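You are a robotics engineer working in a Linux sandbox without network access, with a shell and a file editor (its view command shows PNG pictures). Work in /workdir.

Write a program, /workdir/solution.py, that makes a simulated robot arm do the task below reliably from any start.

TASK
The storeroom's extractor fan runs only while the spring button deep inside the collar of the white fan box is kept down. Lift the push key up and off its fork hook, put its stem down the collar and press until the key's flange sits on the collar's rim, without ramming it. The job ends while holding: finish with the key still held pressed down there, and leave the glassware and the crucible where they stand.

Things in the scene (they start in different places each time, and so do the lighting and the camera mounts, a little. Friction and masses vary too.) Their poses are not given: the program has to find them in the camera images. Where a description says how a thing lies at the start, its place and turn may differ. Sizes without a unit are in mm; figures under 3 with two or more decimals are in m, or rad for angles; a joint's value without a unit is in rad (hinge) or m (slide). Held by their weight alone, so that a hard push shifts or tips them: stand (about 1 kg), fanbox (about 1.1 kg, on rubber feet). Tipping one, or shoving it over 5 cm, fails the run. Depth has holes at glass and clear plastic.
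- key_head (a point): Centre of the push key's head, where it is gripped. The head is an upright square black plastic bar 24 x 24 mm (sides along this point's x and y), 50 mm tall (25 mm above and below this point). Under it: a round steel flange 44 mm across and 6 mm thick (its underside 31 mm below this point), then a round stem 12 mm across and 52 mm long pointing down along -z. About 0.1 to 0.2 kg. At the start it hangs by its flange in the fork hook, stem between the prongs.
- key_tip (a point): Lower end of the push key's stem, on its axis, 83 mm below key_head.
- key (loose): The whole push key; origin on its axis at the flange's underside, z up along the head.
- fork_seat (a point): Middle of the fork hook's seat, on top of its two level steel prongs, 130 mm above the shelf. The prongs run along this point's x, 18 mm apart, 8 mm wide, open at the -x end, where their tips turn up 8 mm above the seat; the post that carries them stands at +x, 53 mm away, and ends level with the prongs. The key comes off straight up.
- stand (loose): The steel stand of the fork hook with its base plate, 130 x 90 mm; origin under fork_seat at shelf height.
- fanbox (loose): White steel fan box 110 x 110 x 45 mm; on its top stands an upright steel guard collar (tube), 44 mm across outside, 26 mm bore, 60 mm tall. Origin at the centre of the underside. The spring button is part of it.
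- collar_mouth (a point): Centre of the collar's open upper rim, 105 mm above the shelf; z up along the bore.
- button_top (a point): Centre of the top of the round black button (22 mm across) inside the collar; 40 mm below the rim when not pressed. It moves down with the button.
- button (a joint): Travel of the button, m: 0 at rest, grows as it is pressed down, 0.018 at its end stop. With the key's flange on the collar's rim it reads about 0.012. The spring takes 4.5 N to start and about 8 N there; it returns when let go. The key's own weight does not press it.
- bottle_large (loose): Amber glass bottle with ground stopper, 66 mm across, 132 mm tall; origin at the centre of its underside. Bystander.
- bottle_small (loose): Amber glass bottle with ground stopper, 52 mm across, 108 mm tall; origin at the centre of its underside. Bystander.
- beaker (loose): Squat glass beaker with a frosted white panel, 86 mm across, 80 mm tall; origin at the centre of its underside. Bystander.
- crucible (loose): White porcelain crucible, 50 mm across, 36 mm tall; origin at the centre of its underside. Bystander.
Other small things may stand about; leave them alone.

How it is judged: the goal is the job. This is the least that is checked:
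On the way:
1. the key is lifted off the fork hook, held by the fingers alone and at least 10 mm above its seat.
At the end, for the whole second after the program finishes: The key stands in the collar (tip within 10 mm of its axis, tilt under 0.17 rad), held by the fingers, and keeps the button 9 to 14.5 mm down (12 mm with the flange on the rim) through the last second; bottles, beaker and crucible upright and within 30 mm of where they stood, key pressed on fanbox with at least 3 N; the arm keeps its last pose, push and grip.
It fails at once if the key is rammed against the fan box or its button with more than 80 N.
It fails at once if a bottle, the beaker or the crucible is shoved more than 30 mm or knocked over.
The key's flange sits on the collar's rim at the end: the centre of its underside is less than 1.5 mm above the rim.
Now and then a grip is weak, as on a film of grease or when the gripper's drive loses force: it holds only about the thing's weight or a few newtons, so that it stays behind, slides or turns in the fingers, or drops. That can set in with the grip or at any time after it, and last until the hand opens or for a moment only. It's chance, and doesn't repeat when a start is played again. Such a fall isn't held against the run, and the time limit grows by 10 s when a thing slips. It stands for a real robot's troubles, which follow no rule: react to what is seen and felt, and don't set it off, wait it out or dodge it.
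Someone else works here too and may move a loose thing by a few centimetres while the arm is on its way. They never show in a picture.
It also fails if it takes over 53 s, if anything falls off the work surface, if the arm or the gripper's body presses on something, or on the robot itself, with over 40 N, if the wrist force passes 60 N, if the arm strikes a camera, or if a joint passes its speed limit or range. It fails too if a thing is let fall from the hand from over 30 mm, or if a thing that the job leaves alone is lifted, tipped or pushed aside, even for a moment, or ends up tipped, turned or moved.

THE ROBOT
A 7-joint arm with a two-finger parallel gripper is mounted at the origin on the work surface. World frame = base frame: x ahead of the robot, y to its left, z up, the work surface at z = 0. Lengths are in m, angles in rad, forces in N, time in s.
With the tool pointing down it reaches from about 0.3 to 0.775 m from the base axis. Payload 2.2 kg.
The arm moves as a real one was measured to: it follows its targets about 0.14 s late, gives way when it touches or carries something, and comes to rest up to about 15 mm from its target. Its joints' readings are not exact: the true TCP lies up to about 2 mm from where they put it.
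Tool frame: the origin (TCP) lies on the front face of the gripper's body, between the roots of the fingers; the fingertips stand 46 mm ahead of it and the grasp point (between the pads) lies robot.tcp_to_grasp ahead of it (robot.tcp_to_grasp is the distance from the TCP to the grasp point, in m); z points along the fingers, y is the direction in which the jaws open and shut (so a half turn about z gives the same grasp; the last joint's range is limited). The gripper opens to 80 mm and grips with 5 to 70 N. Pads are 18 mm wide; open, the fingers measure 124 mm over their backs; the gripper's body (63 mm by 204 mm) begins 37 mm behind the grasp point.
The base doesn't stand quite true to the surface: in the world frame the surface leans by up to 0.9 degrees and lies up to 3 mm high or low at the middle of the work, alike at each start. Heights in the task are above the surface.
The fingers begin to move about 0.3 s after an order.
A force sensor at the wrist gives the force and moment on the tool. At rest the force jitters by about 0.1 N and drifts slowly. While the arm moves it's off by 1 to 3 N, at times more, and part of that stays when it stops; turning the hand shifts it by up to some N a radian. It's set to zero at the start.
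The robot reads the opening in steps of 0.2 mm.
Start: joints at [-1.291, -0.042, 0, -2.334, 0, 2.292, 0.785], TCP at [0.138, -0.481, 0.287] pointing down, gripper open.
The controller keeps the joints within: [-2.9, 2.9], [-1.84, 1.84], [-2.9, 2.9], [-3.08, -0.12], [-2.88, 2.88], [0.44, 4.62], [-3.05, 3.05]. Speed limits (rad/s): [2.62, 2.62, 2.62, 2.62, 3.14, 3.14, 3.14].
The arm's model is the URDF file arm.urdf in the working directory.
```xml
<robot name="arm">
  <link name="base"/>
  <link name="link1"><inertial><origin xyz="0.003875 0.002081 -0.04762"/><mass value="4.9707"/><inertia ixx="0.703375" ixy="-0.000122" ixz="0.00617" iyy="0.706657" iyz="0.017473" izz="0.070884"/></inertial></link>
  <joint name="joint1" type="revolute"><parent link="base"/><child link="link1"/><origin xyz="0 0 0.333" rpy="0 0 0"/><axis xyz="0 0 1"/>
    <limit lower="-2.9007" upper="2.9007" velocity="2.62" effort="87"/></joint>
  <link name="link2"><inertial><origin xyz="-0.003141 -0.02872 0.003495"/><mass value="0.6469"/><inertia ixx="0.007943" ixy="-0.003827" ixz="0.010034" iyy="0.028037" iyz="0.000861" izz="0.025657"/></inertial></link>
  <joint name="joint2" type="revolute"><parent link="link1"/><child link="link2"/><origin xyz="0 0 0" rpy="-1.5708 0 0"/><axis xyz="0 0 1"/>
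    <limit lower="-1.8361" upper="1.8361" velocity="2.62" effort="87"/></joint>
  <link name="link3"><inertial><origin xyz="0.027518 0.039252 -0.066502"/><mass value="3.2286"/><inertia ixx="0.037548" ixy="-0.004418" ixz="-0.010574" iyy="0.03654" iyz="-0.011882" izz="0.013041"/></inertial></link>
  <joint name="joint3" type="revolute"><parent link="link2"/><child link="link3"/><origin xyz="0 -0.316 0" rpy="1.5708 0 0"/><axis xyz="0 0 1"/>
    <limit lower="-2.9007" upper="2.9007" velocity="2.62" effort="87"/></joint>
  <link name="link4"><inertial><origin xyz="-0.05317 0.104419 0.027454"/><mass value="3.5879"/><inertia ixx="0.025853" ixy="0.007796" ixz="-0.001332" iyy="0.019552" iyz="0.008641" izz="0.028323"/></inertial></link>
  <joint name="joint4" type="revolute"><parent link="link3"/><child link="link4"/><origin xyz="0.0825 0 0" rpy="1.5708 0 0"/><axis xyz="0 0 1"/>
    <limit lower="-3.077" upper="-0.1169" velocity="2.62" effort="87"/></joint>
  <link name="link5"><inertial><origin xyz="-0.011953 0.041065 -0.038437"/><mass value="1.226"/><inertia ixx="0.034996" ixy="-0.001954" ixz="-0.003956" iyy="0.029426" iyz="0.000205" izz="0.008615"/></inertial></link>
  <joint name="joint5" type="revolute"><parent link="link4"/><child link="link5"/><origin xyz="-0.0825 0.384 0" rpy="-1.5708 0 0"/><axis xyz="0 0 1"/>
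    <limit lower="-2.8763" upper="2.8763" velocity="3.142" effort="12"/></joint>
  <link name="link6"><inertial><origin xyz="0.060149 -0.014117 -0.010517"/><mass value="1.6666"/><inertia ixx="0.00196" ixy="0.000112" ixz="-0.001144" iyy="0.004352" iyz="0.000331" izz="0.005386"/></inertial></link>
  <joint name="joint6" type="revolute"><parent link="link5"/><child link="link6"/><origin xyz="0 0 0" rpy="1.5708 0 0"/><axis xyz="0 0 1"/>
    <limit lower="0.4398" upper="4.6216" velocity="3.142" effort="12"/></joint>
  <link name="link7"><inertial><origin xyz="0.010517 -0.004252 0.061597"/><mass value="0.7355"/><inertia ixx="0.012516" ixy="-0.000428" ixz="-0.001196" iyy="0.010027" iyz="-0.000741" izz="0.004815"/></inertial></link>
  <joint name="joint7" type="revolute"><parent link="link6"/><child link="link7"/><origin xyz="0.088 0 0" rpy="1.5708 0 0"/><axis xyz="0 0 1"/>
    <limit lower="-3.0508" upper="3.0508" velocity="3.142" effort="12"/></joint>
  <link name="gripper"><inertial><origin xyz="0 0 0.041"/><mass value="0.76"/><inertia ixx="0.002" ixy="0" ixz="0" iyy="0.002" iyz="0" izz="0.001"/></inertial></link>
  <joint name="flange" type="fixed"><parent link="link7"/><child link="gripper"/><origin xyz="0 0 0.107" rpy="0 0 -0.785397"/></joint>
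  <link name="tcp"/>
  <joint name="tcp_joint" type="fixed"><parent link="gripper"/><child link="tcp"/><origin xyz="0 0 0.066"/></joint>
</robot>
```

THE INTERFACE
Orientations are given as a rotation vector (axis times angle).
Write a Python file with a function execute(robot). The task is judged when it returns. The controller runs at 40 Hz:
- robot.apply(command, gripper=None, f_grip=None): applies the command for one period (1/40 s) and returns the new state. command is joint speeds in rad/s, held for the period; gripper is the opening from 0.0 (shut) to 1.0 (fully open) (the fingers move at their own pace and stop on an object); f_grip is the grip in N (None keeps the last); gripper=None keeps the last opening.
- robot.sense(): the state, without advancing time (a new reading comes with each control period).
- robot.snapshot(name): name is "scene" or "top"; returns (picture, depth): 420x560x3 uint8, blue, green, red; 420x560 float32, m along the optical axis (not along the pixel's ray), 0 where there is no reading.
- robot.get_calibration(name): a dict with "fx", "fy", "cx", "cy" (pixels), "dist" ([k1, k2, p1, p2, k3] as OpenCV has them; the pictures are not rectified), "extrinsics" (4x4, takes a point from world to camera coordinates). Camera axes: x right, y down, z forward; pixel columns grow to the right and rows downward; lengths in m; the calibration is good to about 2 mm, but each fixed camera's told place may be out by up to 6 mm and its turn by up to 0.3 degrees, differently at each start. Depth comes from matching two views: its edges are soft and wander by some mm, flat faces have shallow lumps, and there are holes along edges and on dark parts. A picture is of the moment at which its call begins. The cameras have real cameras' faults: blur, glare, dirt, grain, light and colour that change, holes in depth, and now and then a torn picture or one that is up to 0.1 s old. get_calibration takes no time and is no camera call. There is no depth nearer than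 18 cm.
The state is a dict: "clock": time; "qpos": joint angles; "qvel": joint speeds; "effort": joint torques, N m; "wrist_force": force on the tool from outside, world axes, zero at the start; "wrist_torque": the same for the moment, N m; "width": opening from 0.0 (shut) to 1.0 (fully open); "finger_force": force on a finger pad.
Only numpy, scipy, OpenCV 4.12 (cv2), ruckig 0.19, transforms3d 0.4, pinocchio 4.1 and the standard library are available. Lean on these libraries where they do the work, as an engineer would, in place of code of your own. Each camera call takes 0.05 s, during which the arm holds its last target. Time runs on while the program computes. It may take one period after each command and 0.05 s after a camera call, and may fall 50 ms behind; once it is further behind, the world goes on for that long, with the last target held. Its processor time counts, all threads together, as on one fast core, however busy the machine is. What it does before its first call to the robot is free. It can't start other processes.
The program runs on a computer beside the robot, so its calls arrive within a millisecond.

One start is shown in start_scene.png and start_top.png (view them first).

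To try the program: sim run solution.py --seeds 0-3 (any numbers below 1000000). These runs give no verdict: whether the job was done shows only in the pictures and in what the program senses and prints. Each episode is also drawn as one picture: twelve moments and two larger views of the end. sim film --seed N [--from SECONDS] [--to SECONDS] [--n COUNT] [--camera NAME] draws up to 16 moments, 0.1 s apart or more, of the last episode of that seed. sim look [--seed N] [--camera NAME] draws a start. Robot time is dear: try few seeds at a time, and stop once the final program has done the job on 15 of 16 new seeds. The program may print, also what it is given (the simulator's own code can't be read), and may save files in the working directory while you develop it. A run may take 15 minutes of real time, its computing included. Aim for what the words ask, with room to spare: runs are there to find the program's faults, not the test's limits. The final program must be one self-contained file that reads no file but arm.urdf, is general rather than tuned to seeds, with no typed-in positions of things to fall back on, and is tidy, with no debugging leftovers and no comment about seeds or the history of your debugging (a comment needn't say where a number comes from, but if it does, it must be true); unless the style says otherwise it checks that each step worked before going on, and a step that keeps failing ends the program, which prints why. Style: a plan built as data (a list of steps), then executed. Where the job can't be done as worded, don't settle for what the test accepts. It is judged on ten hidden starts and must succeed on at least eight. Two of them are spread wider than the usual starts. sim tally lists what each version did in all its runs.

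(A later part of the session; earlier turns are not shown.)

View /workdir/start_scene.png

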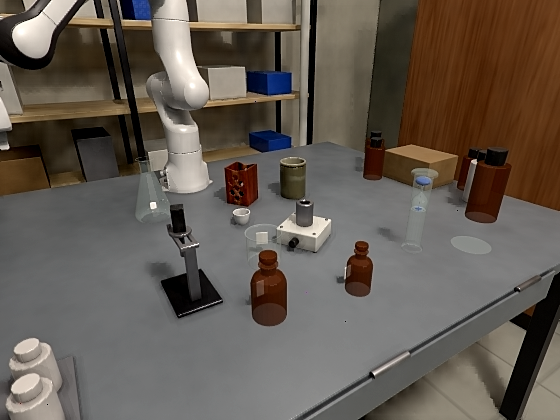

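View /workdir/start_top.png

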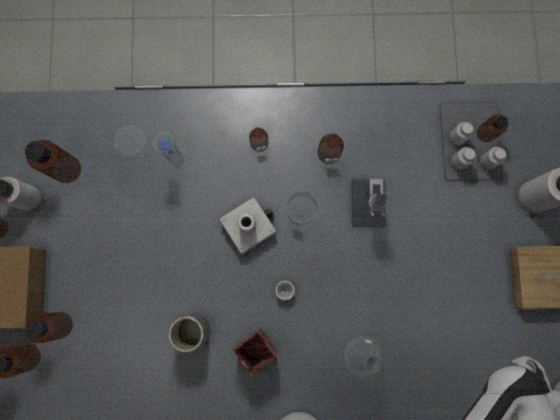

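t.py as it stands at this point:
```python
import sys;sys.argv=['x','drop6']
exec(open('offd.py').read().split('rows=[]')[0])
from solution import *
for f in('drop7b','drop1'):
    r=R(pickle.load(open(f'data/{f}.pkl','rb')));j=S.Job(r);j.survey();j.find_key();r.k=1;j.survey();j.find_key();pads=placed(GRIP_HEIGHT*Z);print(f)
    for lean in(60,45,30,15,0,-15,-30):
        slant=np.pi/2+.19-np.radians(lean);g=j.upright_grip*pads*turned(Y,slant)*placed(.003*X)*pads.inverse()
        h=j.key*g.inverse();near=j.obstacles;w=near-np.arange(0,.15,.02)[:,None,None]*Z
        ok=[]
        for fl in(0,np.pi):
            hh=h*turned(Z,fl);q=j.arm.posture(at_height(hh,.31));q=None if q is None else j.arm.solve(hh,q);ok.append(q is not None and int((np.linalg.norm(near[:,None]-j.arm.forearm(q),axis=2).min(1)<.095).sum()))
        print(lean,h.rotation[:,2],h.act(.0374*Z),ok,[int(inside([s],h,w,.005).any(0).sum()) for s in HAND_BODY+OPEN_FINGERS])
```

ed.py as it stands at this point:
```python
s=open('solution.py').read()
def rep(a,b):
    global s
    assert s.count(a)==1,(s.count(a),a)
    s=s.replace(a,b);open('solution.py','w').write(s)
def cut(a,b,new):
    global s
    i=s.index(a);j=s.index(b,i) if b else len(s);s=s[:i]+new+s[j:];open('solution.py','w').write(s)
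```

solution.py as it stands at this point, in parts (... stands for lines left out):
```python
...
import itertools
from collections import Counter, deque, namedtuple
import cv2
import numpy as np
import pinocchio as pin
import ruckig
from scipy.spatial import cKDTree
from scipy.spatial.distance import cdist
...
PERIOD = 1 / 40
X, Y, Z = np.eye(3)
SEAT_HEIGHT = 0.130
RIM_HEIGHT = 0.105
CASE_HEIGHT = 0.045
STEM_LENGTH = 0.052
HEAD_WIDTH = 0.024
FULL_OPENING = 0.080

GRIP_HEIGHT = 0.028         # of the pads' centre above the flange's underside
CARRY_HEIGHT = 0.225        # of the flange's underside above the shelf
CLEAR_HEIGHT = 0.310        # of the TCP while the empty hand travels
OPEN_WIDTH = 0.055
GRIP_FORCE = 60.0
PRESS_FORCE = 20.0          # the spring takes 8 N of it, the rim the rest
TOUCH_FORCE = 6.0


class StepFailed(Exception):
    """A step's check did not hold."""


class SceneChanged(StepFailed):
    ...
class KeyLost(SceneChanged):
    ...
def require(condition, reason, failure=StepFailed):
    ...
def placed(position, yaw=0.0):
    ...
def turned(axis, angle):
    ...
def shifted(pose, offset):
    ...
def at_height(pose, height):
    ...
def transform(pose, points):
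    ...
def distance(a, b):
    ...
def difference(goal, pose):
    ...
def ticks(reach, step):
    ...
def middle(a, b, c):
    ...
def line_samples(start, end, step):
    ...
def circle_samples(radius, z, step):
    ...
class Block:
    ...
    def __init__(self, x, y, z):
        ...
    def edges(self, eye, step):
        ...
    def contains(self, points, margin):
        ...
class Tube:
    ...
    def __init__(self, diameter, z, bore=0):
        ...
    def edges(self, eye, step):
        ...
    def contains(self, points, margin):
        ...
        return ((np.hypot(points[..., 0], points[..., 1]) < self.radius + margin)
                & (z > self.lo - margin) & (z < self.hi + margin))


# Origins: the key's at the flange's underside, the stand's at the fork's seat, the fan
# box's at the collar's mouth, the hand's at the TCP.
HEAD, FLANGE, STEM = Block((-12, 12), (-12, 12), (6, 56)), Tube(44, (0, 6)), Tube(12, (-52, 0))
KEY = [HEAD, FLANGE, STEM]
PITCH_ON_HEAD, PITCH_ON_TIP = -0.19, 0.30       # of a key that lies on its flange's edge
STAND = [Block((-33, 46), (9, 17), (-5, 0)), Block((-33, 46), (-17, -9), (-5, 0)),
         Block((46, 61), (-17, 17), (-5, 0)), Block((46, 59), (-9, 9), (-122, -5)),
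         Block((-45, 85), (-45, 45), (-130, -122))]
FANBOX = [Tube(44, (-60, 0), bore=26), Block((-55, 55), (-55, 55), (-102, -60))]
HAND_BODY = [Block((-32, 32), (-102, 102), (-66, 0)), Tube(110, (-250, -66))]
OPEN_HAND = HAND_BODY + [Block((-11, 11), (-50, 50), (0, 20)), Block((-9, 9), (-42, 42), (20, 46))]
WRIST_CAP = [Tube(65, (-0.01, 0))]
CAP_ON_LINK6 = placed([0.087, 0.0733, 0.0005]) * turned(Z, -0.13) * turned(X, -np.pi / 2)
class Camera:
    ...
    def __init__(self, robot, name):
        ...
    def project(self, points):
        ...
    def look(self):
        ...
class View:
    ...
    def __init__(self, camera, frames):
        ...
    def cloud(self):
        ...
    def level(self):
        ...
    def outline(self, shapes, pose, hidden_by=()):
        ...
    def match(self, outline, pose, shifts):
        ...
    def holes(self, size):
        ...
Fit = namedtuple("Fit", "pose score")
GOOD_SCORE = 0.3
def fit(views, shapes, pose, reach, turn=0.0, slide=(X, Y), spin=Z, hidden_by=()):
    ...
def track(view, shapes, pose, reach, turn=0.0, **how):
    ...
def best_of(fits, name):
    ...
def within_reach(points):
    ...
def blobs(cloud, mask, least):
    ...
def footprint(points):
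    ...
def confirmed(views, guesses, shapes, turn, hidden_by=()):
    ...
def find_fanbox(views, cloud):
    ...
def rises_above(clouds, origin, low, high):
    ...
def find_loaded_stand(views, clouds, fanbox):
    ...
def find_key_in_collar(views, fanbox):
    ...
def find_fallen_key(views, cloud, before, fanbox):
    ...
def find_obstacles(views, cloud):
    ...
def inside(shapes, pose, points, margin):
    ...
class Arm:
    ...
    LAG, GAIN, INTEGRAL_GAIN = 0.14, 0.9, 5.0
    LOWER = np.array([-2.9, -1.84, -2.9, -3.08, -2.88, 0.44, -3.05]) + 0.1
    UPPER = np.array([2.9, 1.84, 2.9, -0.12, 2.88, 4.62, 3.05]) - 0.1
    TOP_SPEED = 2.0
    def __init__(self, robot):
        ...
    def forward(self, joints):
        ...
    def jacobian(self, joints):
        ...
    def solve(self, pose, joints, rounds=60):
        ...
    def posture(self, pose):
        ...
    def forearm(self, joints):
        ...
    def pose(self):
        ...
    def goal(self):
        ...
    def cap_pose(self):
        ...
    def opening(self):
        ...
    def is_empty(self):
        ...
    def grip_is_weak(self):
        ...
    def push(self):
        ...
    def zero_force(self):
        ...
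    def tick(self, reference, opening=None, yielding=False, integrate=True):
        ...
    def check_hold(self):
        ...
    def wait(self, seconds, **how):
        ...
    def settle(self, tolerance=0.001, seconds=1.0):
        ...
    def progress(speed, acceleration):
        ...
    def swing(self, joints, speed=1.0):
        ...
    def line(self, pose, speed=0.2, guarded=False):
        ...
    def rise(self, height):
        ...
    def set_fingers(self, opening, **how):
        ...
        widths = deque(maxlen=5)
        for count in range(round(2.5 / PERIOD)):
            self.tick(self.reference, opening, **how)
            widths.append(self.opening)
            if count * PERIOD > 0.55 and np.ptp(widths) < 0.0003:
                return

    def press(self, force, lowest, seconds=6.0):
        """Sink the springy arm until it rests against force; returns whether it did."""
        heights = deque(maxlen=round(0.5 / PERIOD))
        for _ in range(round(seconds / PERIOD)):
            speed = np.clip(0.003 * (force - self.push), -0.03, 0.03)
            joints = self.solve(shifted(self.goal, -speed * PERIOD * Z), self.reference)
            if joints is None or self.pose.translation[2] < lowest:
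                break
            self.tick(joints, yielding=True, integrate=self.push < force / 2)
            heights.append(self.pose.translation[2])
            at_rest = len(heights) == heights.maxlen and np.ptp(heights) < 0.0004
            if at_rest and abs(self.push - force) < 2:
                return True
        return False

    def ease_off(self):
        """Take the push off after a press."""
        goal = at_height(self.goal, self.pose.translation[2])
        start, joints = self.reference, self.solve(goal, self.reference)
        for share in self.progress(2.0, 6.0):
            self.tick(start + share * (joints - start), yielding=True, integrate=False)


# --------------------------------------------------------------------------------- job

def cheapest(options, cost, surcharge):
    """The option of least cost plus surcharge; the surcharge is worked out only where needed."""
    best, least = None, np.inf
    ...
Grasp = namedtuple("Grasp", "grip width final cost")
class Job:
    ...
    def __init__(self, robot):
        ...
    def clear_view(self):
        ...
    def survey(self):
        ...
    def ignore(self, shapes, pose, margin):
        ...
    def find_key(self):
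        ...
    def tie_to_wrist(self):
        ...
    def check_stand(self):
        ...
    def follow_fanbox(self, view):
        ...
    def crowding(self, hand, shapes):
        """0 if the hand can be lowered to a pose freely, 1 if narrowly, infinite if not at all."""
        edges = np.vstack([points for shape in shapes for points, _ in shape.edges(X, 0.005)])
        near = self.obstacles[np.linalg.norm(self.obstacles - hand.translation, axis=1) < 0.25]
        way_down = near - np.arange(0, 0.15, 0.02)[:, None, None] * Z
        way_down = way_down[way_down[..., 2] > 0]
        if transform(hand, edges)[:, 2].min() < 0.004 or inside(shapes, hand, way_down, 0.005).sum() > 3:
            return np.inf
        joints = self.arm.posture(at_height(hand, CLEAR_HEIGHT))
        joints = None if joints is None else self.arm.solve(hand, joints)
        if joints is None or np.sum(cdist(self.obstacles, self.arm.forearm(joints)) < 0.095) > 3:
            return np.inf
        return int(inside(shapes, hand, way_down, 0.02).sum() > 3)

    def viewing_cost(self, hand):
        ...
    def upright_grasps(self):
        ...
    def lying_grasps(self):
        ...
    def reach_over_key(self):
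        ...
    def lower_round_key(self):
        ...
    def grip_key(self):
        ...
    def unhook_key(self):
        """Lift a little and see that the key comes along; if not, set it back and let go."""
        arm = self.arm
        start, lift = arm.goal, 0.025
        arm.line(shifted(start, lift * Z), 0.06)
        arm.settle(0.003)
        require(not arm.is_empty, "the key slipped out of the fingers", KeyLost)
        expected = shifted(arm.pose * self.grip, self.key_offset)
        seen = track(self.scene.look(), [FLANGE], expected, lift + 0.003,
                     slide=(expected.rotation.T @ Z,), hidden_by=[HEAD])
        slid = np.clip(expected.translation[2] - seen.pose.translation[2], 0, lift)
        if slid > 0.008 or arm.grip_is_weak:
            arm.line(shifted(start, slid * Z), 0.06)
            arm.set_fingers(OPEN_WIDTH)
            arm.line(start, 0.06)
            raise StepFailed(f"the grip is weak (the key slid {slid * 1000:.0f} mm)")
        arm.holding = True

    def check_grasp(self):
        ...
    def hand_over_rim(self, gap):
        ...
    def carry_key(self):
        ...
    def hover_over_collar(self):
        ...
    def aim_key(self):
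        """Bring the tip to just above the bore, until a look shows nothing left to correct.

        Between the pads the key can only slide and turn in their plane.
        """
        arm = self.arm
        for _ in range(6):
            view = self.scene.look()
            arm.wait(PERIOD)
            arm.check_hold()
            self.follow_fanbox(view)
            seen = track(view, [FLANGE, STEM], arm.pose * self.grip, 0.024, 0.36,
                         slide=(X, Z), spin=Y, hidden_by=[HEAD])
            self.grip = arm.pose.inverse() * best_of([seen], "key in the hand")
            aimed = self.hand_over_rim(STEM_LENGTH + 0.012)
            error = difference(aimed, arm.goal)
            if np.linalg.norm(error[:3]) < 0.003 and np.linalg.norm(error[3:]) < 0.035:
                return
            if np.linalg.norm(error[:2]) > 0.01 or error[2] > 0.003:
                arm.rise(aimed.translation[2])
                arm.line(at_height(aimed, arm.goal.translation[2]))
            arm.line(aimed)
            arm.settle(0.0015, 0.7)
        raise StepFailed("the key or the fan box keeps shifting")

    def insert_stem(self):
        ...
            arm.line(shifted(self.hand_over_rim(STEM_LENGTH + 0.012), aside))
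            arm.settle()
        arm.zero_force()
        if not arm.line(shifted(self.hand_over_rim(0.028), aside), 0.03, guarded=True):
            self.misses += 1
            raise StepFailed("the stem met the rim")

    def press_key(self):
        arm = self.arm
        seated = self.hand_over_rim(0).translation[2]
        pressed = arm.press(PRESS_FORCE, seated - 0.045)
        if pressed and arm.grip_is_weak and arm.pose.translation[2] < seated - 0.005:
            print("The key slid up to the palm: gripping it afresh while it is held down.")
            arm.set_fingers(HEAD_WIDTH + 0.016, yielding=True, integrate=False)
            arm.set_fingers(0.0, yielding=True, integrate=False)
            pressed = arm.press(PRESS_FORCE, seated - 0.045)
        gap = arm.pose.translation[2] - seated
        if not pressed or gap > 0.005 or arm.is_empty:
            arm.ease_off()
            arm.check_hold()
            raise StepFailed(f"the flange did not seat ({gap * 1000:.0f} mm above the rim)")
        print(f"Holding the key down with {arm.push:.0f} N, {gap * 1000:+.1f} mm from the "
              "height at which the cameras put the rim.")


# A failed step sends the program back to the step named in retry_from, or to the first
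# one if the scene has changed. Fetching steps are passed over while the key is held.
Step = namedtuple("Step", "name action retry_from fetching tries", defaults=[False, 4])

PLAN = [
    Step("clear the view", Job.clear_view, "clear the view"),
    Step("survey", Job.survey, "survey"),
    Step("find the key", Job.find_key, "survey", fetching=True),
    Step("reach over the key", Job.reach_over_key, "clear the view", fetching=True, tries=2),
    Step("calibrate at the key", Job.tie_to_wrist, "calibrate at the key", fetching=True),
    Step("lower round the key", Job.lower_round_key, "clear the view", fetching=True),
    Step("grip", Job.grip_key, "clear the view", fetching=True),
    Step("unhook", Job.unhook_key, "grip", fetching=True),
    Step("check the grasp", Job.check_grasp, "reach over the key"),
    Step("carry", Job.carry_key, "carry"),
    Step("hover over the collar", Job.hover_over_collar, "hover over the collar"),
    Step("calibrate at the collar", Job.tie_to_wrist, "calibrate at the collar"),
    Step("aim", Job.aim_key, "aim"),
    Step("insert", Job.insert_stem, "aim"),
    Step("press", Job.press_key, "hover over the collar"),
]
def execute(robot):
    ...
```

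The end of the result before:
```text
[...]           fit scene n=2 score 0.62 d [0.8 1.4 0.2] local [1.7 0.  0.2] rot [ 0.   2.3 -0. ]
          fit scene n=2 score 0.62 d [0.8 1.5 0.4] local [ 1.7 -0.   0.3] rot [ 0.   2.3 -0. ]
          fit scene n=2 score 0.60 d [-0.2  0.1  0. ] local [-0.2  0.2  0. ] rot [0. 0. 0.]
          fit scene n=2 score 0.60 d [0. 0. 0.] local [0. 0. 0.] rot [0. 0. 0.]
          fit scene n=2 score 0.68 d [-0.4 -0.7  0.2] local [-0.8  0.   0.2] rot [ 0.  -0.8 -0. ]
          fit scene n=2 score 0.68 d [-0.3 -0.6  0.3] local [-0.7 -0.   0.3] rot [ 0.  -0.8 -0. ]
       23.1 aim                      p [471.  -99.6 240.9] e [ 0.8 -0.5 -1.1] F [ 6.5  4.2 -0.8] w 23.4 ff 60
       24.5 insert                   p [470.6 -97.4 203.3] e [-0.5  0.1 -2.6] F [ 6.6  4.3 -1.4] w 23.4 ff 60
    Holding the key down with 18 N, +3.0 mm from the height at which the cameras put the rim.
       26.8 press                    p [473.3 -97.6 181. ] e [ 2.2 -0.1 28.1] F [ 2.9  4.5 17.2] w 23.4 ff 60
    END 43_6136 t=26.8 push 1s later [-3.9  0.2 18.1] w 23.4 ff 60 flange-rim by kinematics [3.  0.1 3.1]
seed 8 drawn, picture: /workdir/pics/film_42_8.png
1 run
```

```bash
cd /workdir; cat > t.py <<'E'
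import pickle,cv2,numpy as np,pinocchio as pin
from solution import *
np.set_printoptions(suppress=True,precision=1,linewidth=200)
class R:
    def __init__(s,c):s.c=c
    def get_calibration(s,n):return s.c
T=[]
for f in('43','391'):
  for g,d,cp,hand,true,grip,box,cal in pickle.load(open(f'data/aim_{f}.pkl','rb')):
    c=Camera(R(cal),'s');c.pose=pin.SE3(cp);v=View(c,[(np.dstack([g]*3),np.nan_to_num(d))]*3);h=pin.SE3(hand);k=h*pin.SE3(true);o=[]
    for sh,hb in(([FLANGE,STEM],[HEAD]),(KEY,[]),([FLANGE,STEM,Block((-12,12),(-12,12),(6,30))],[Block((-13,13),(-13,13),(28,56))])):
        r=fit([v],sh,h*pin.SE3(grip),.03,.36,(X,Z),Y,hb);e=difference(r.pose,k);n=fit([v],sh,k,.004,0,(X,Z),Y,hb);o+=[k.rotation.T[[0,2]]@e[:3]*1e3,round(np.degrees(k.rotation[:,1]@e[3:]),1),round(float(r.score),2),round(float(n.score),2),'|']
    print(f,*o)
    u,w=c.project(k.translation[None])[0].astype(int);a=cv2.getRectSubPix(v.grey,(80,80),(u-.5,w-.5));T.append(cv2.resize((255*(a/a.max())**.7).astype(np.uint8),None,fx=4,fy=4,interpolation=2))
T+=[T[0]*0]*(-len(T)%5);cv2.imwrite('pics/z.png',np.vstack([np.hstack(T[i:i+5]) for i in range(0,len(T),5)]))
E
python3 t.py
```

View /workdir/pics/z.png

```text
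43 [-1.4  2.3] 0.8 0.67 0.66 | [-2.4  2.3] -0.8 0.65 0.65 | [-2.   2.6] 0.0 0.74 0.74 |
43 [-2.   2.9] 0.8 0.64 0.63 | [-2.3  2.9] 0.8 0.66 0.66 | [-2.   2.6] 0.8 0.72 0.72 |
43 [-1.3  2.9] 1.5 0.64 0.63 | [-2.4  1.9] 0.8 0.65 0.65 | [-2.7  1.6] 0.0 0.72 0.72 |
43 [-2.   3.6] 0.8 0.63 0.63 | [-2.   2.6] 0.8 0.67 0.66 | [-2.3  3.3] 0.8 0.73 0.73 |
43 [4.1 4.8] 9.2 0.58 0.61 | [-2.   1.9] 0.8 0.67 0.67 | [-2.4  2.9] 0.8 0.71 0.71 |
43 [-1.6  3.9] 1.5 0.68 0.66 | [-2.4  3.9] 0.8 0.68 0.68 | [-2.7  3.5] 0.0 0.73 0.73 |
391 [4.  2.6] 1.5 0.68 0.67 | [5.6 1.6] -4.6 0.75 0.74 | [6.  3.3] 3.0 0.73 0.73 |
391 [-0.8 -4. ] -20.6 0.71 0.7 | [ 5.8 -0.8] -16.1 0.8 0.76 | [10.3  4. ] 2.3 0.76 0.76 |
391 [ 4.  -1.7] -16.1 0.72 0.63 | [13.6  1.5] -16.1 0.8 0.72 | [ 7.2 -0. ] -15.3 0.74 0.7 |
391 [3.4 3.9] 3.0 0.76 0.75 | [3.  3.6] 3.0 0.75 0.75 | [6.  5.6] 3.0 0.89 0.87 |
391 [12.   8.3] 1.5 0.75 0.74 | [8.4 6.2] 1.5 0.75 0.74 | [16.4 10. ] 3.8 0.8 0.76 |
391 [8.4 5.2] 2.3 0.69 0.69 | [11.2  6. ] 5.3 0.76 0.74 | [11.6  6.3] 3.8 0.75 0.73 |
391 [7.3 2.9] -1.5 0.73 0.73 | [ 8.3 -1.6] -15.3 0.8 0.78 | [9.  3.3] -0.8 0.79 0.79 |
391 [8.7 5. ] -1.5 0.74 0.74 | [6.7 3.7] -8.4 0.78 0.79 | [7.4 4.6] -3.1 0.8 0.8 |
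```

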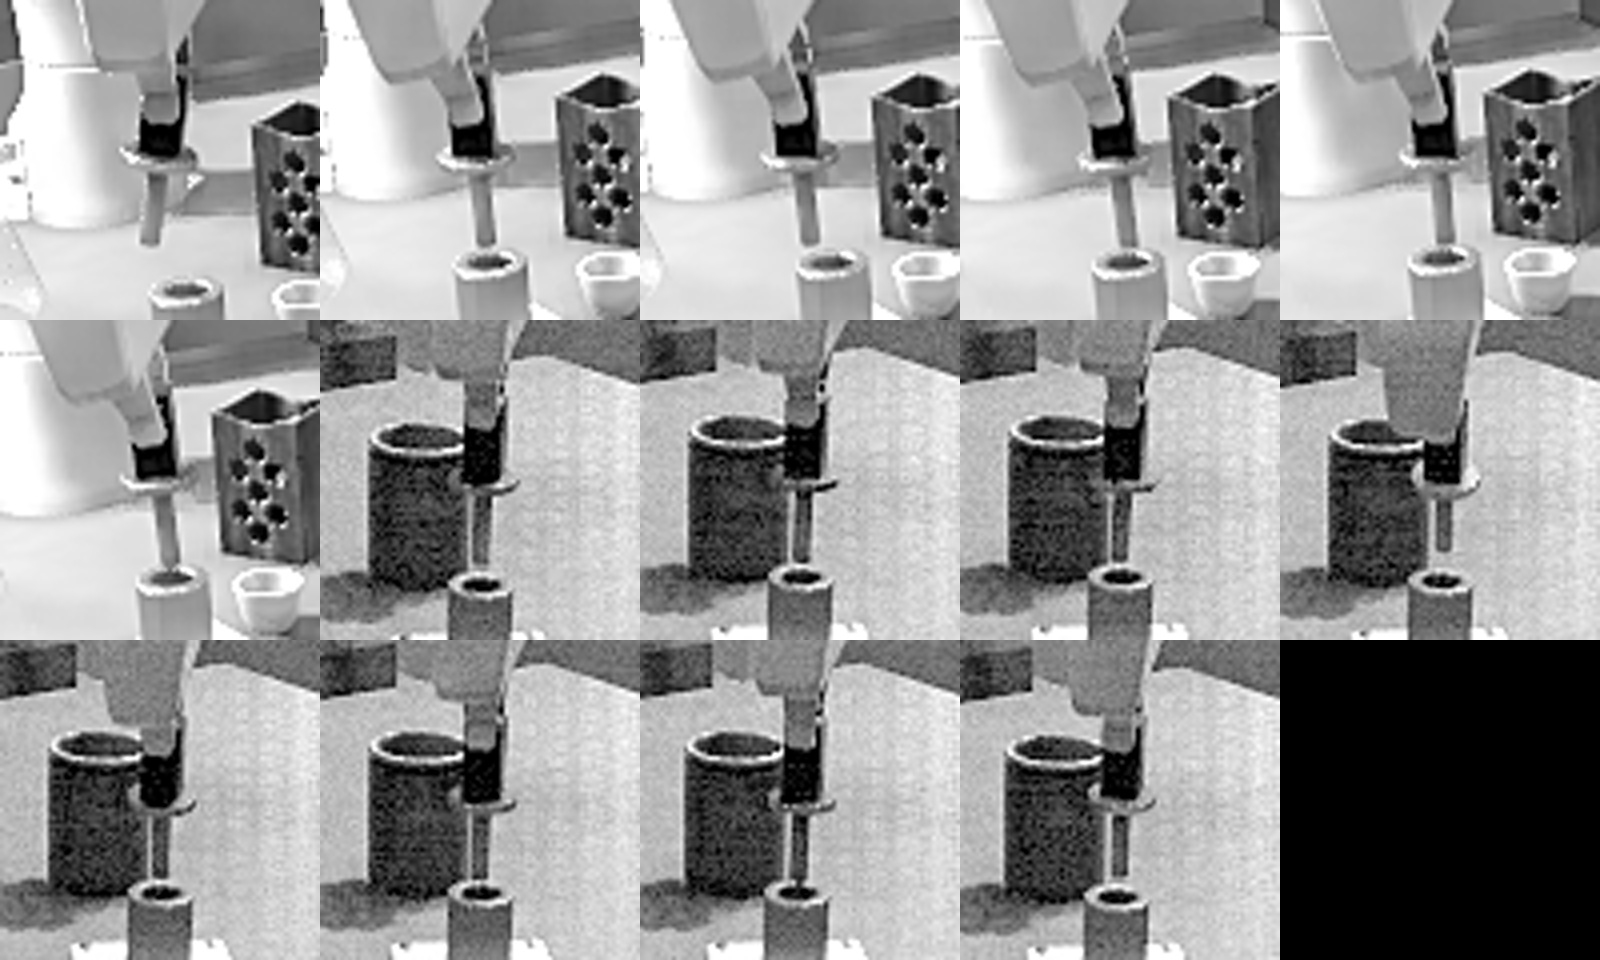

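```bash
cd /workdir; python3 - <<'E'
from ed import *
cut("            seen = track(view, [FLANGE, STEM]","            self.grip = arm.pose.inverse()",'''            across, jaws, ahead = self.grip.rotation
            seen = track(view, KEY_BELOW_PADS, arm.pose * self.grip, 0.033, 0.36,
                         slide=(across, ahead), spin=jaws, hidden_by=[UPPER_HEAD])
''')
rep("KEY = [HEAD, FLANGE, STEM]\n","""KEY = [HEAD, FLANGE, STEM]
KEY_BELOW_PADS = [Block((-12, 12), (-12, 12), (6, 30)), FLANGE, STEM]
UPPER_HEAD = Block((-13, 13), (-13, 13), (28, 56))
""")
rep('''"""0 if the hand can be lowered to a pose freely, 1 if narrowly, infinite if not at all."""''','''"""Cost of lowering the hand to a pose: none if free, some if narrow, infinite if barred."""''')
rep("return int(inside(shapes, hand, way_down, 0.02).sum() > 3)","return 0.4 * (inside(shapes, hand, way_down, 0.02).sum() > 3)")
cut("    def press(self","    def ease_off",'''    def press(self, force, lowest, seconds=6.0):
        """Sink the springy arm until it rests against force.

        Returns how far the hand sank while it was resisted, or None if it found no rest.
        """
        heights = deque(maxlen=round(0.5 / PERIOD))
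        resisted = 0.0
        for _ in range(round(seconds / PERIOD)):
            height = self.pose.translation[2]
            speed = np.clip(0.003 * (force - self.push), -0.03, 0.03)
            joints = self.solve(shifted(self.goal, -speed * PERIOD * Z), self.reference)
            if joints is None or height < lowest:
                break
            self.tick(joints, yielding=True, integrate=self.push < force / 2)
            heights.append(self.pose.translation[2])
            if self.push > SPRING_FORCE / 2:
                resisted += height - heights[-1]
            at_rest = len(heights) == heights.maxlen and np.ptp(heights) < 0.0004
            if at_rest and abs(self.push - force) < 2:
                return resisted
        return None

''')
rep("TOUCH_FORCE = 6.0\n","SPRING_FORCE = 4.5          # at which the button starts to move\nTOUCH_FORCE = 6.0\n")
cut("    def press_key","# A failed step",'''    def press_key(self):
        """Done when the button's spring has given way and then the rim has stopped the key."""
        arm = self.arm
        seated = self.hand_over_rim(0).translation[2]
        travel = arm.press(PRESS_FORCE, seated - 0.045)
        if travel is not None and arm.grip_is_weak and arm.pose.translation[2] < seated - 0.005:
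            print("The key slid up to the palm: gripping it afresh while it is held down.")
            arm.set_fingers(HEAD_WIDTH + 0.016, yielding=True, integrate=False)
            arm.set_fingers(0.0, yielding=True, integrate=False)
            if arm.press(PRESS_FORCE, seated - 0.045) is None:
                travel = None
        gap = arm.pose.translation[2] - seated
        try:
            arm.check_hold()
            require(travel is not None, "the key found nothing firm to rest on")
            require(travel > 0.005, "the key stopped without meeting the button's spring")
            require(gap < 0.006, f"the key stopped {gap * 1000:.0f} mm short of the rim")
        except StepFailed:
            arm.ease_off()
            raise
        print(f"Holding the key down with {arm.push:.0f} N, after {travel * 1000:.1f} mm against "
              f"the spring and {gap * 1000:+.1f} mm from where the cameras put the rim.")


''')
rep('''        slid = np.clip(''','''        arm.wait(PERIOD)
        slid = np.clip(''')
E
t(){ (cat solution.py wrap.py x_slide.py; echo "$1") > dev.py; sim run dev.py --seeds $2 | sed -n '1,2p;/hover over/,$p' | grep -v 'n=2'| cut -c1-170; }
t "UP=.022;TILT=0" 5; sed -n '/^class Job/,$p' solution.py
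```

```text
seed 5: ran (23.45 s, 1.25 s of it while the program computed)
  peaks (forces smoothed over 0.04 s; joint_speed as a share of its limit): {'wrist_N': 17.53, 'joint_speed': 0.47}
       15.1 hover over the collar    p [522.2 147.4 261.6] e [ 1.   0.2 -0.8] F [-0.9 -3.7 -1. ] w 23.4 ff 60
          fit top n=1 score 1.03 d [ 0.3 -2.7  0. ] local [-0.4 -2.7 -0. ] rot [0. 0. 0.]
       15.2 calibrate at the collar  p [522.5 144.7 261.6] e [ 1.   0.2 -0.8] F [-0.9 -4.1 -0.7] w 23.4 ff 60
          fit scene n=3 score 0.48 d [0.1 0.1 2. ] local [0.  0.2 2. ] rot [-0.  0.  0.]
          fit scene n=3 score 0.77 d [  0.   0. -22.] local [ -0.  -0. -22.] rot [0.8 0.  0. ]
          fit scene n=3 score 0.78 d [-0.3 -0.3  1.2] local [-0.  -0.5  1.2] rot [-0.  0.  0.]
          fit scene n=3 score 0.78 d [-0.2 -0.2  1.3] local [-0.  -0.3  1.3] rot [-0.  0.  0.]
       16.9 aim                      p [521.7 148.3 256. ] e [-0.3  0.2 -0.4] F [-0.8 -3.9 -0.9] w 23.4 ff 60
       18.4 insert                   p [522.9 148.1 217.5] e [ 0.5 -0.3 -1.8] F [-0.6 -3.6 -0.5] w 23.4 ff 60
    Holding the key down with 18 N, after 11.4 mm against the spring and +2.0 mm from where the cameras put the rim.
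       20.9 press                    p [523.3 148.6 193.2] e [ 0.9  0.2 30.2] F [-4.3 -5.9 17.2] w 23.4 ff 60
    END 391_6046 t=20.9 push 1s later [-3.8 -1.9 18.3] w 23.4 ff 60 flange-rim by kinematics [1.6 0.4 2. ]
seed 5 drawn, picture: /workdir/pics/film_43_5.png
1 run
class Job:
    """What is known of the scene, and the steps that the plan strings together."""

    def __init__(self, robot):
        self.arm = Arm(robot)
        self.top, self.scene = Camera(robot, "top"), Camera(robot, "scene")
        self.upright_grip = placed((robot.tcp_to_grasp + GRIP_HEIGHT) * Z) * turned(X, np.pi)
        self.views = self.clouds = None     # of both cameras, with the arm out of the way
        self.first_cloud = None             # the top camera's, before anything was touched
        self.obstacles = None
        self.fork_points = np.empty((0, 3))  # the empty fork is too thin to show in the depth
        self.fanbox = self.key = None
        self.stand = None                   # as the scene camera sees it, if the key hangs there
        self.key_offset = None              # from the key to where the scene camera has it
        self.grasp = None
        self.grip = None                    # the grasp's grip, as last measured
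        self.seat_yaw = None                # the key's heading in the collar
        self.misses = 0                     # times the stem has met the rim

    # Looking

    def clear_view(self):
        arm = self.arm
        if np.abs(arm.reference - arm.home).max() > 0.01:
            if arm.is_empty:
                arm.tick(arm.reference, OPEN_WIDTH)
            elif not arm.holding:
                arm.set_fingers(OPEN_WIDTH)
            arm.rise(CLEAR_HEIGHT)
            arm.swing(arm.posture(at_height(arm.forward(arm.home), CLEAR_HEIGHT)))
            arm.settle(0.01)

    def survey(self):
        """Find the fan box and the obstacles, and make the two cameras agree on the box."""
        top, scene = self.views = [self.top.look(), self.scene.look()]
        if self.first_cloud is None:
            self.arm.shelf = pin.SE3.Interpolate(top.level(), scene.level(), 0.5)
            self.first_cloud = top.cloud()
        cloud = top.cloud()
        self.fanbox, aside = find_fanbox(self.views, cloud)
        self.scene.pose = shifted(self.scene.pose, self.fanbox.translation - aside.translation)
        self.clouds = [cloud, scene.cloud()]
        self.obstacles = find_obstacles(self.views, cloud)
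        self.ignore([Tube(80, (8, 150))], self.fanbox, 0)

    def ignore(self, shapes, pose, margin):
        self.obstacles = self.obstacles[~inside(shapes, pose, self.obstacles, margin)]

    def find_key(self):
        self.stand, self.key_offset = None, np.zeros(3)
        if rises_above(self.clouds, self.fanbox, 0.03, 0.08):
            self.key = find_key_in_collar(self.views, self.fanbox)
        elif stand := find_loaded_stand(self.views, self.clouds, self.fanbox):
            above, self.stand = stand
            self.key_offset = self.stand.translation - above.translation
            self.key = fit(self.views[:1], KEY, above, 0.012, np.pi / 4).pose
            self.ignore([Tube(150, (-10, 150))], above, 0)
            edges = [points for shape in STAND[:4] for points, _ in shape.edges(Z, 0.005)]
            self.fork_points = transform(above, np.vstack(edges))
        else:
            self.key = find_fallen_key(self.views, self.clouds[0], self.first_cloud, self.fanbox)
            self.ignore(KEY, self.key, 0.015)
            self.obstacles = np.vstack([self.obstacles, self.fork_points])

    def tie_to_wrist(self):
        """Correct the shelf frame by where the top camera sees the cap on the wrist."""
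        cap = self.arm.cap_pose
        if cap.rotation[2, 2] > np.cos(0.5):
            level = tuple(cap.rotation.T @ axis for axis in (X, Y))
            seen = best_of([fit([self.top.look()], WRIST_CAP, cap, 0.021, slide=level)], "wrist")
            self.arm.shelf = self.arm.shelf * placed(cap.translation - seen.translation)

    def check_stand(self):
        if self.stand is not None:
            seen = track(self.scene.look(), STAND, self.stand, 0.036, hidden_by=KEY)
            require(seen.score > GOOD_SCORE and distance(seen.pose, self.stand) < 0.007,
                    "the stand has been moved", SceneChanged)

    def follow_fanbox(self, view):
        """Keep up with the fan box if someone shifts it; returns whether that happened."""
        seen = track(view, FANBOX, self.fanbox, 0.018)
        if distance(seen.pose, self.fanbox) < 0.002 and seen.score > 1.5 * GOOD_SCORE:
            return False
        seen = fit([view], FANBOX, self.fanbox, 0.06, 0.36)
        require(seen.score > 1.5 * GOOD_SCORE, "the fan box is not where it was", SceneChanged)
        print(f"The fan box has been moved by {distance(seen.pose, self.fanbox) * 1000:.0f} mm.")
        self.fanbox, self.misses = seen.pose, 0
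        return True

    # Choosing

    def crowding(self, hand, shapes):
        """Cost of lowering the hand to a pose: none if free, some if narrow, infinite if barred."""
        edges = np.vstack([points for shape in shapes for points, _ in shape.edges(X, 0.005)])
        near = self.obstacles[np.linalg.norm(self.obstacles - hand.translation, axis=1) < 0.25]
        way_down = near - np.arange(0, 0.15, 0.02)[:, None, None] * Z
        way_down = way_down[way_down[..., 2] > 0]
        if transform(hand, edges)[:, 2].min() < 0.004 or inside(shapes, hand, way_down, 0.005).sum() > 3:
            return np.inf
        joints = self.arm.posture(at_height(hand, CLEAR_HEIGHT))
        joints = None if joints is None else self.arm.solve(hand, joints)
        if joints is None or np.sum(cdist(self.obstacles, self.arm.forearm(joints)) < 0.095) > 3:
            return np.inf
        return 0.4 * (inside(shapes, hand, way_down, 0.02).sum() > 3)

    def viewing_cost(self, hand):
        """Least when the scene camera looks along the jaws and the wrist is untwisted."""
        sight = (self.scene.pose.translation - hand.translation)[:2]
        along = sight @ hand.rotation[:2, 1] / np.linalg.norm(sight)
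        return 1 - along ** 2 + 0.3 * (1 + hand.rotation[1, 1])

    def upright_grasps(self):
        """From straight above, across either pair of the head's faces."""
        for quarter in range(4):
            grip = self.upright_grip * turned(Z, quarter * np.pi / 2)
            yield Grasp(grip, HEAD_WIDTH, True, self.viewing_cost(self.key * grip.inverse()))

    def lying_grasps(self):
        """Aslant on the head, so that the key can be stood up; failing that, anywhere."""
        ways = [(GRIP_HEIGHT, lean, 0) for lean in (50, 40, 20, 0, -20)]
        ways += itertools.product((-0.025, -0.042), (0, 20, -20), (0, 15, -15, 30, -30))
        at_pads = self.upright_grip * placed(GRIP_HEIGHT * Z)
        for (place, lean, roll), flip in itertools.product(ways, (0, np.pi)):
            slant = np.arccos(self.key.rotation[2, 2]) - np.radians(lean)
            grip = (turned(Z, flip) * at_pads * turned(Y, slant) * turned(Z, np.radians(roll))
                    * placed([0.002, 0, -place]))
            on_head = place > 0
            final = on_head and lean >= 40
            twist = (self.key * grip.inverse()).rotation[1, 1]
            cost = 0.05 * twist + (0 if final else 2 + (abs(lean) + abs(roll)) / 100)
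            yield Grasp(grip, HEAD_WIDTH if on_head else 2 * STEM.radius, final, cost)

    # Taking the key

    def reach_over_key(self):
        arm = self.arm
        upright = self.key.rotation[2, 2] > 0.7
        shapes = HAND_BODY if upright else OPEN_HAND
        self.grasp = cheapest(self.upright_grasps() if upright else self.lying_grasps(),
                              lambda grasp: grasp.cost,
                              lambda grasp: self.crowding(self.key * grasp.grip.inverse(), shapes))
        self.grip = self.grasp.grip
        arm.tick(arm.reference, OPEN_WIDTH)
        arm.rise(CLEAR_HEIGHT - 0.03)
        arm.swing(arm.posture(at_height(self.key * self.grip.inverse(), CLEAR_HEIGHT - 0.02)))
        arm.settle(0.004, 0.6)

    def lower_round_key(self):
        arm = self.arm
        hand = self.key * self.grip.inverse()
        arm.line(shifted(hand, 0.052 * Z), 0.3)
        arm.settle(0.002, 0.5)
        self.check_stand()
        arm.zero_force()
        require(arm.line(hand, 0.07, guarded=True), "the hand met something above the key")
        arm.settle(0.001, 0.5)
        self.check_stand()

    def grip_key(self):
        self.arm.set_fingers(0.0)
        width = self.arm.opening
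        require(0.85 < width / self.grasp.width < 1.5,
                f"the fingers closed to {width * 1000:.0f} mm, not on the key")

    def unhook_key(self):
        """Lift a little and see that the key comes along; if not, set it back and let go."""
        arm = self.arm
        start, lift = arm.goal, 0.025
        arm.line(shifted(start, lift * Z), 0.06)
        arm.settle(0.003)
        require(not arm.is_empty, "the key slipped out of the fingers", KeyLost)
        expected = shifted(arm.pose * self.grip, self.key_offset)
        seen = track(self.scene.look(), [FLANGE], expected, lift + 0.003,
                     slide=(expected.rotation.T @ Z,), hidden_by=[HEAD])
        arm.wait(PERIOD)
        slid = np.clip(expected.translation[2] - seen.pose.translation[2], 0, lift)
        if slid > 0.008 or arm.grip_is_weak:
            arm.line(shifted(start, slid * Z), 0.06)
            arm.set_fingers(OPEN_WIDTH)
            arm.line(start, 0.06)
            raise StepFailed(f"the grip is weak (the key slid {slid * 1000:.0f} mm)")
        arm.holding = True

    def check_grasp(self):
        """A key that was picked out of a tight place is laid in the open, to be taken anew."""
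        arm = self.arm
        if self.grasp.final:
            return
        shelf = self.clouds[0][::12, ::12].reshape(-1, 3)
        radius = np.hypot(shelf[:, 0], shelf[:, 1])
        spots = shelf[(np.abs(shelf[:, 2]) < 0.005) & (np.abs(radius - 0.55) < 0.1)
                      & (np.abs(shelf[:, 1]) < shelf[:, 0]), :2]
        room = cKDTree(self.obstacles[:, :2]).query(spots)[0]
        attitude = pin.SE3(self.key.rotation, np.zeros(3))
        keys = [placed([*spot, FLANGE.radius + 0.002], turn) * attitude
                for spot in spots[np.argsort(-room)[:24:3]] for turn in ticks(2.4, 0.6)]
        finals = [grasp.grip for grasp in self.lying_grasps() if grasp.final]
        key = cheapest(keys, lambda key: 0.1 * np.linalg.norm(difference(key, self.key)),
                       lambda key: self.crowding(key * self.grip.inverse(), OPEN_HAND)
                       + min(self.crowding(key * grip.inverse(), OPEN_HAND) for grip in finals[-2:]))
        hand = key * self.grip.inverse()
        arm.rise(CLEAR_HEIGHT - 0.03)
        arm.swing(arm.posture(at_height(hand, CLEAR_HEIGHT - 0.03)))
        arm.line(hand, 0.25)
        arm.settle(0.002, 0.3)
        arm.holding = False
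        arm.set_fingers(OPEN_WIDTH)
        self.key = at_height(key, FLANGE.radius)
        raise StepFailed("the key lay too hemmed in for a good grip and has been moved to the open")

    # Pressing it in

    def hand_over_rim(self, gap):
        """The hand's pose with the key upright on the collar's axis, its flange gap high."""
        return placed(self.fanbox.translation + gap * Z, self.seat_yaw) * self.grip.inverse()

    def carry_key(self):
        arm = self.arm
        hands = {yaw: placed(self.fanbox.translation, yaw) * self.grip.inverse()
                 for yaw in ticks(np.pi, np.pi / 12)[1:]}
        self.seat_yaw = cheapest(hands, lambda yaw: self.viewing_cost(hands[yaw]),
                                 lambda yaw: self.crowding(hands[yaw], HAND_BODY))
        above = self.hand_over_rim(CARRY_HEIGHT - RIM_HEIGHT)
        arm.rise(above.translation[2])
        arm.swing(arm.posture(above), 0.7)

    def hover_over_collar(self):
        self.arm.line(self.hand_over_rim(STEM_LENGTH + 0.04))
        self.arm.settle(0.003)

    def aim_key(self):
        """Bring the tip to just above the bore, until a look shows nothing left to correct.

        Between the pads the key can only slide and turn in their plane.
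        """
        arm = self.arm
        for _ in range(6):
            view = self.scene.look()
            arm.wait(PERIOD)
            arm.check_hold()
            self.follow_fanbox(view)
            across, jaws, ahead = self.grip.rotation
            seen = track(view, KEY_BELOW_PADS, arm.pose * self.grip, 0.033, 0.36,
                         slide=(across, ahead), spin=jaws, hidden_by=[UPPER_HEAD])
            self.grip = arm.pose.inverse() * best_of([seen], "key in the hand")
            aimed = self.hand_over_rim(STEM_LENGTH + 0.012)
            error = difference(aimed, arm.goal)
            if np.linalg.norm(error[:3]) < 0.003 and np.linalg.norm(error[3:]) < 0.035:
                return
            if np.linalg.norm(error[:2]) > 0.01 or error[2] > 0.003:
                arm.rise(aimed.translation[2])
                arm.line(at_height(aimed, arm.goal.translation[2]))
            arm.line(aimed)
            arm.settle(0.0015, 0.7)
        raise StepFailed("the key or the fan box keeps shifting")

    def insert_stem(self):
        """After a miss, try to either side along the jaws, where the cameras judge worst."""
        arm = self.arm
        aside = (0, 0.006, -0.006)[self.misses % 3] * arm.pose.rotation[:, 1]
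        if self.misses:
            arm.line(shifted(self.hand_over_rim(STEM_LENGTH + 0.012), aside))
            arm.settle()
        arm.zero_force()
        if not arm.line(shifted(self.hand_over_rim(0.028), aside), 0.03, guarded=True):
            self.misses += 1
            raise StepFailed("the stem met the rim")

    def press_key(self):
        """Done when the button's spring has given way and then the rim has stopped the key."""
        arm = self.arm
        seated = self.hand_over_rim(0).translation[2]
        travel = arm.press(PRESS_FORCE, seated - 0.045)
        if travel is not None and arm.grip_is_weak and arm.pose.translation[2] < seated - 0.005:
            print("The key slid up to the palm: gripping it afresh while it is held down.")
            arm.set_fingers(HEAD_WIDTH + 0.016, yielding=True, integrate=False)
            arm.set_fingers(0.0, yielding=True, integrate=False)
            if arm.press(PRESS_FORCE, seated - 0.045) is None:
                travel = None
        gap = arm.pose.translation[2] - seated
        try:
            arm.check_hold()
            require(travel is not None, "the key found nothing firm to rest on")
            require(travel > 0.005, "the key stopped without meeting the button's spring")
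            require(gap < 0.006, f"the key stopped {gap * 1000:.0f} mm short of the rim")
        except StepFailed:
            arm.ease_off()
            raise
        print(f"Holding the key down with {arm.push:.0f} N, after {travel * 1000:.1f} mm against "
              f"the spring and {gap * 1000:+.1f} mm from where the cameras put the rim.")


# A failed step sends the program back to the step named in retry_from, or to the first
# one if the scene has changed. Fetching steps are passed over while the key is held.
Step = namedtuple("Step", "name action retry_from fetching tries", defaults=[False, 4])

PLAN = [
    Step("clear the view", Job.clear_view, "clear the view"),
    Step("survey", Job.survey, "survey"),
    Step("find the key", Job.find_key, "survey", fetching=True),
    Step("reach over the key", Job.reach_over_key, "clear the view", fetching=True, tries=2),
    Step("calibrate at the key", Job.tie_to_wrist, "calibrate at the key", fetching=True),
    Step("lower round the key", Job.lower_round_key, "clear the view", fetching=True),
    Step("grip", Job.grip_key, "clear the view", fetching=True),
    Step("unhook", Job.unhook_key, "grip", fetching=True),
    Step("check the grasp", Job.check_grasp, "reach over the key"),
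    Step("carry", Job.carry_key, "carry"),
    Step("hover over the collar", Job.hover_over_collar, "hover over the collar"),
    Step("calibrate at the collar", Job.tie_to_wrist, "calibrate at the collar"),
    Step("aim", Job.aim_key, "aim"),
    Step("insert", Job.insert_stem, "aim"),
    Step("press", Job.press_key, "hover over the collar"),
]


def execute(robot):
    job = Job(robot)
    names = [step.name for step in PLAN]
    failures = Counter()
    index = 0
    while index < len(PLAN):
        step = PLAN[index]
        try:
            if not (step.fetching and job.arm.holding):
                step.action(job)
            index += 1
        except StepFailed as failure:
            print(f"{robot.sense()['clock']:.1f} s, {step.name}: {failure}")
            failures[step.name] += 1
            if failures[step.name] >= step.tries:
                print(f"Stopping: '{step.name}' failed {step.tries} times.")
                return
            if isinstance(failure, KeyLost):
                job.arm.holding = False
            index = 0 if isinstance(failure, SceneChanged) else names.index(step.retry_from)
```

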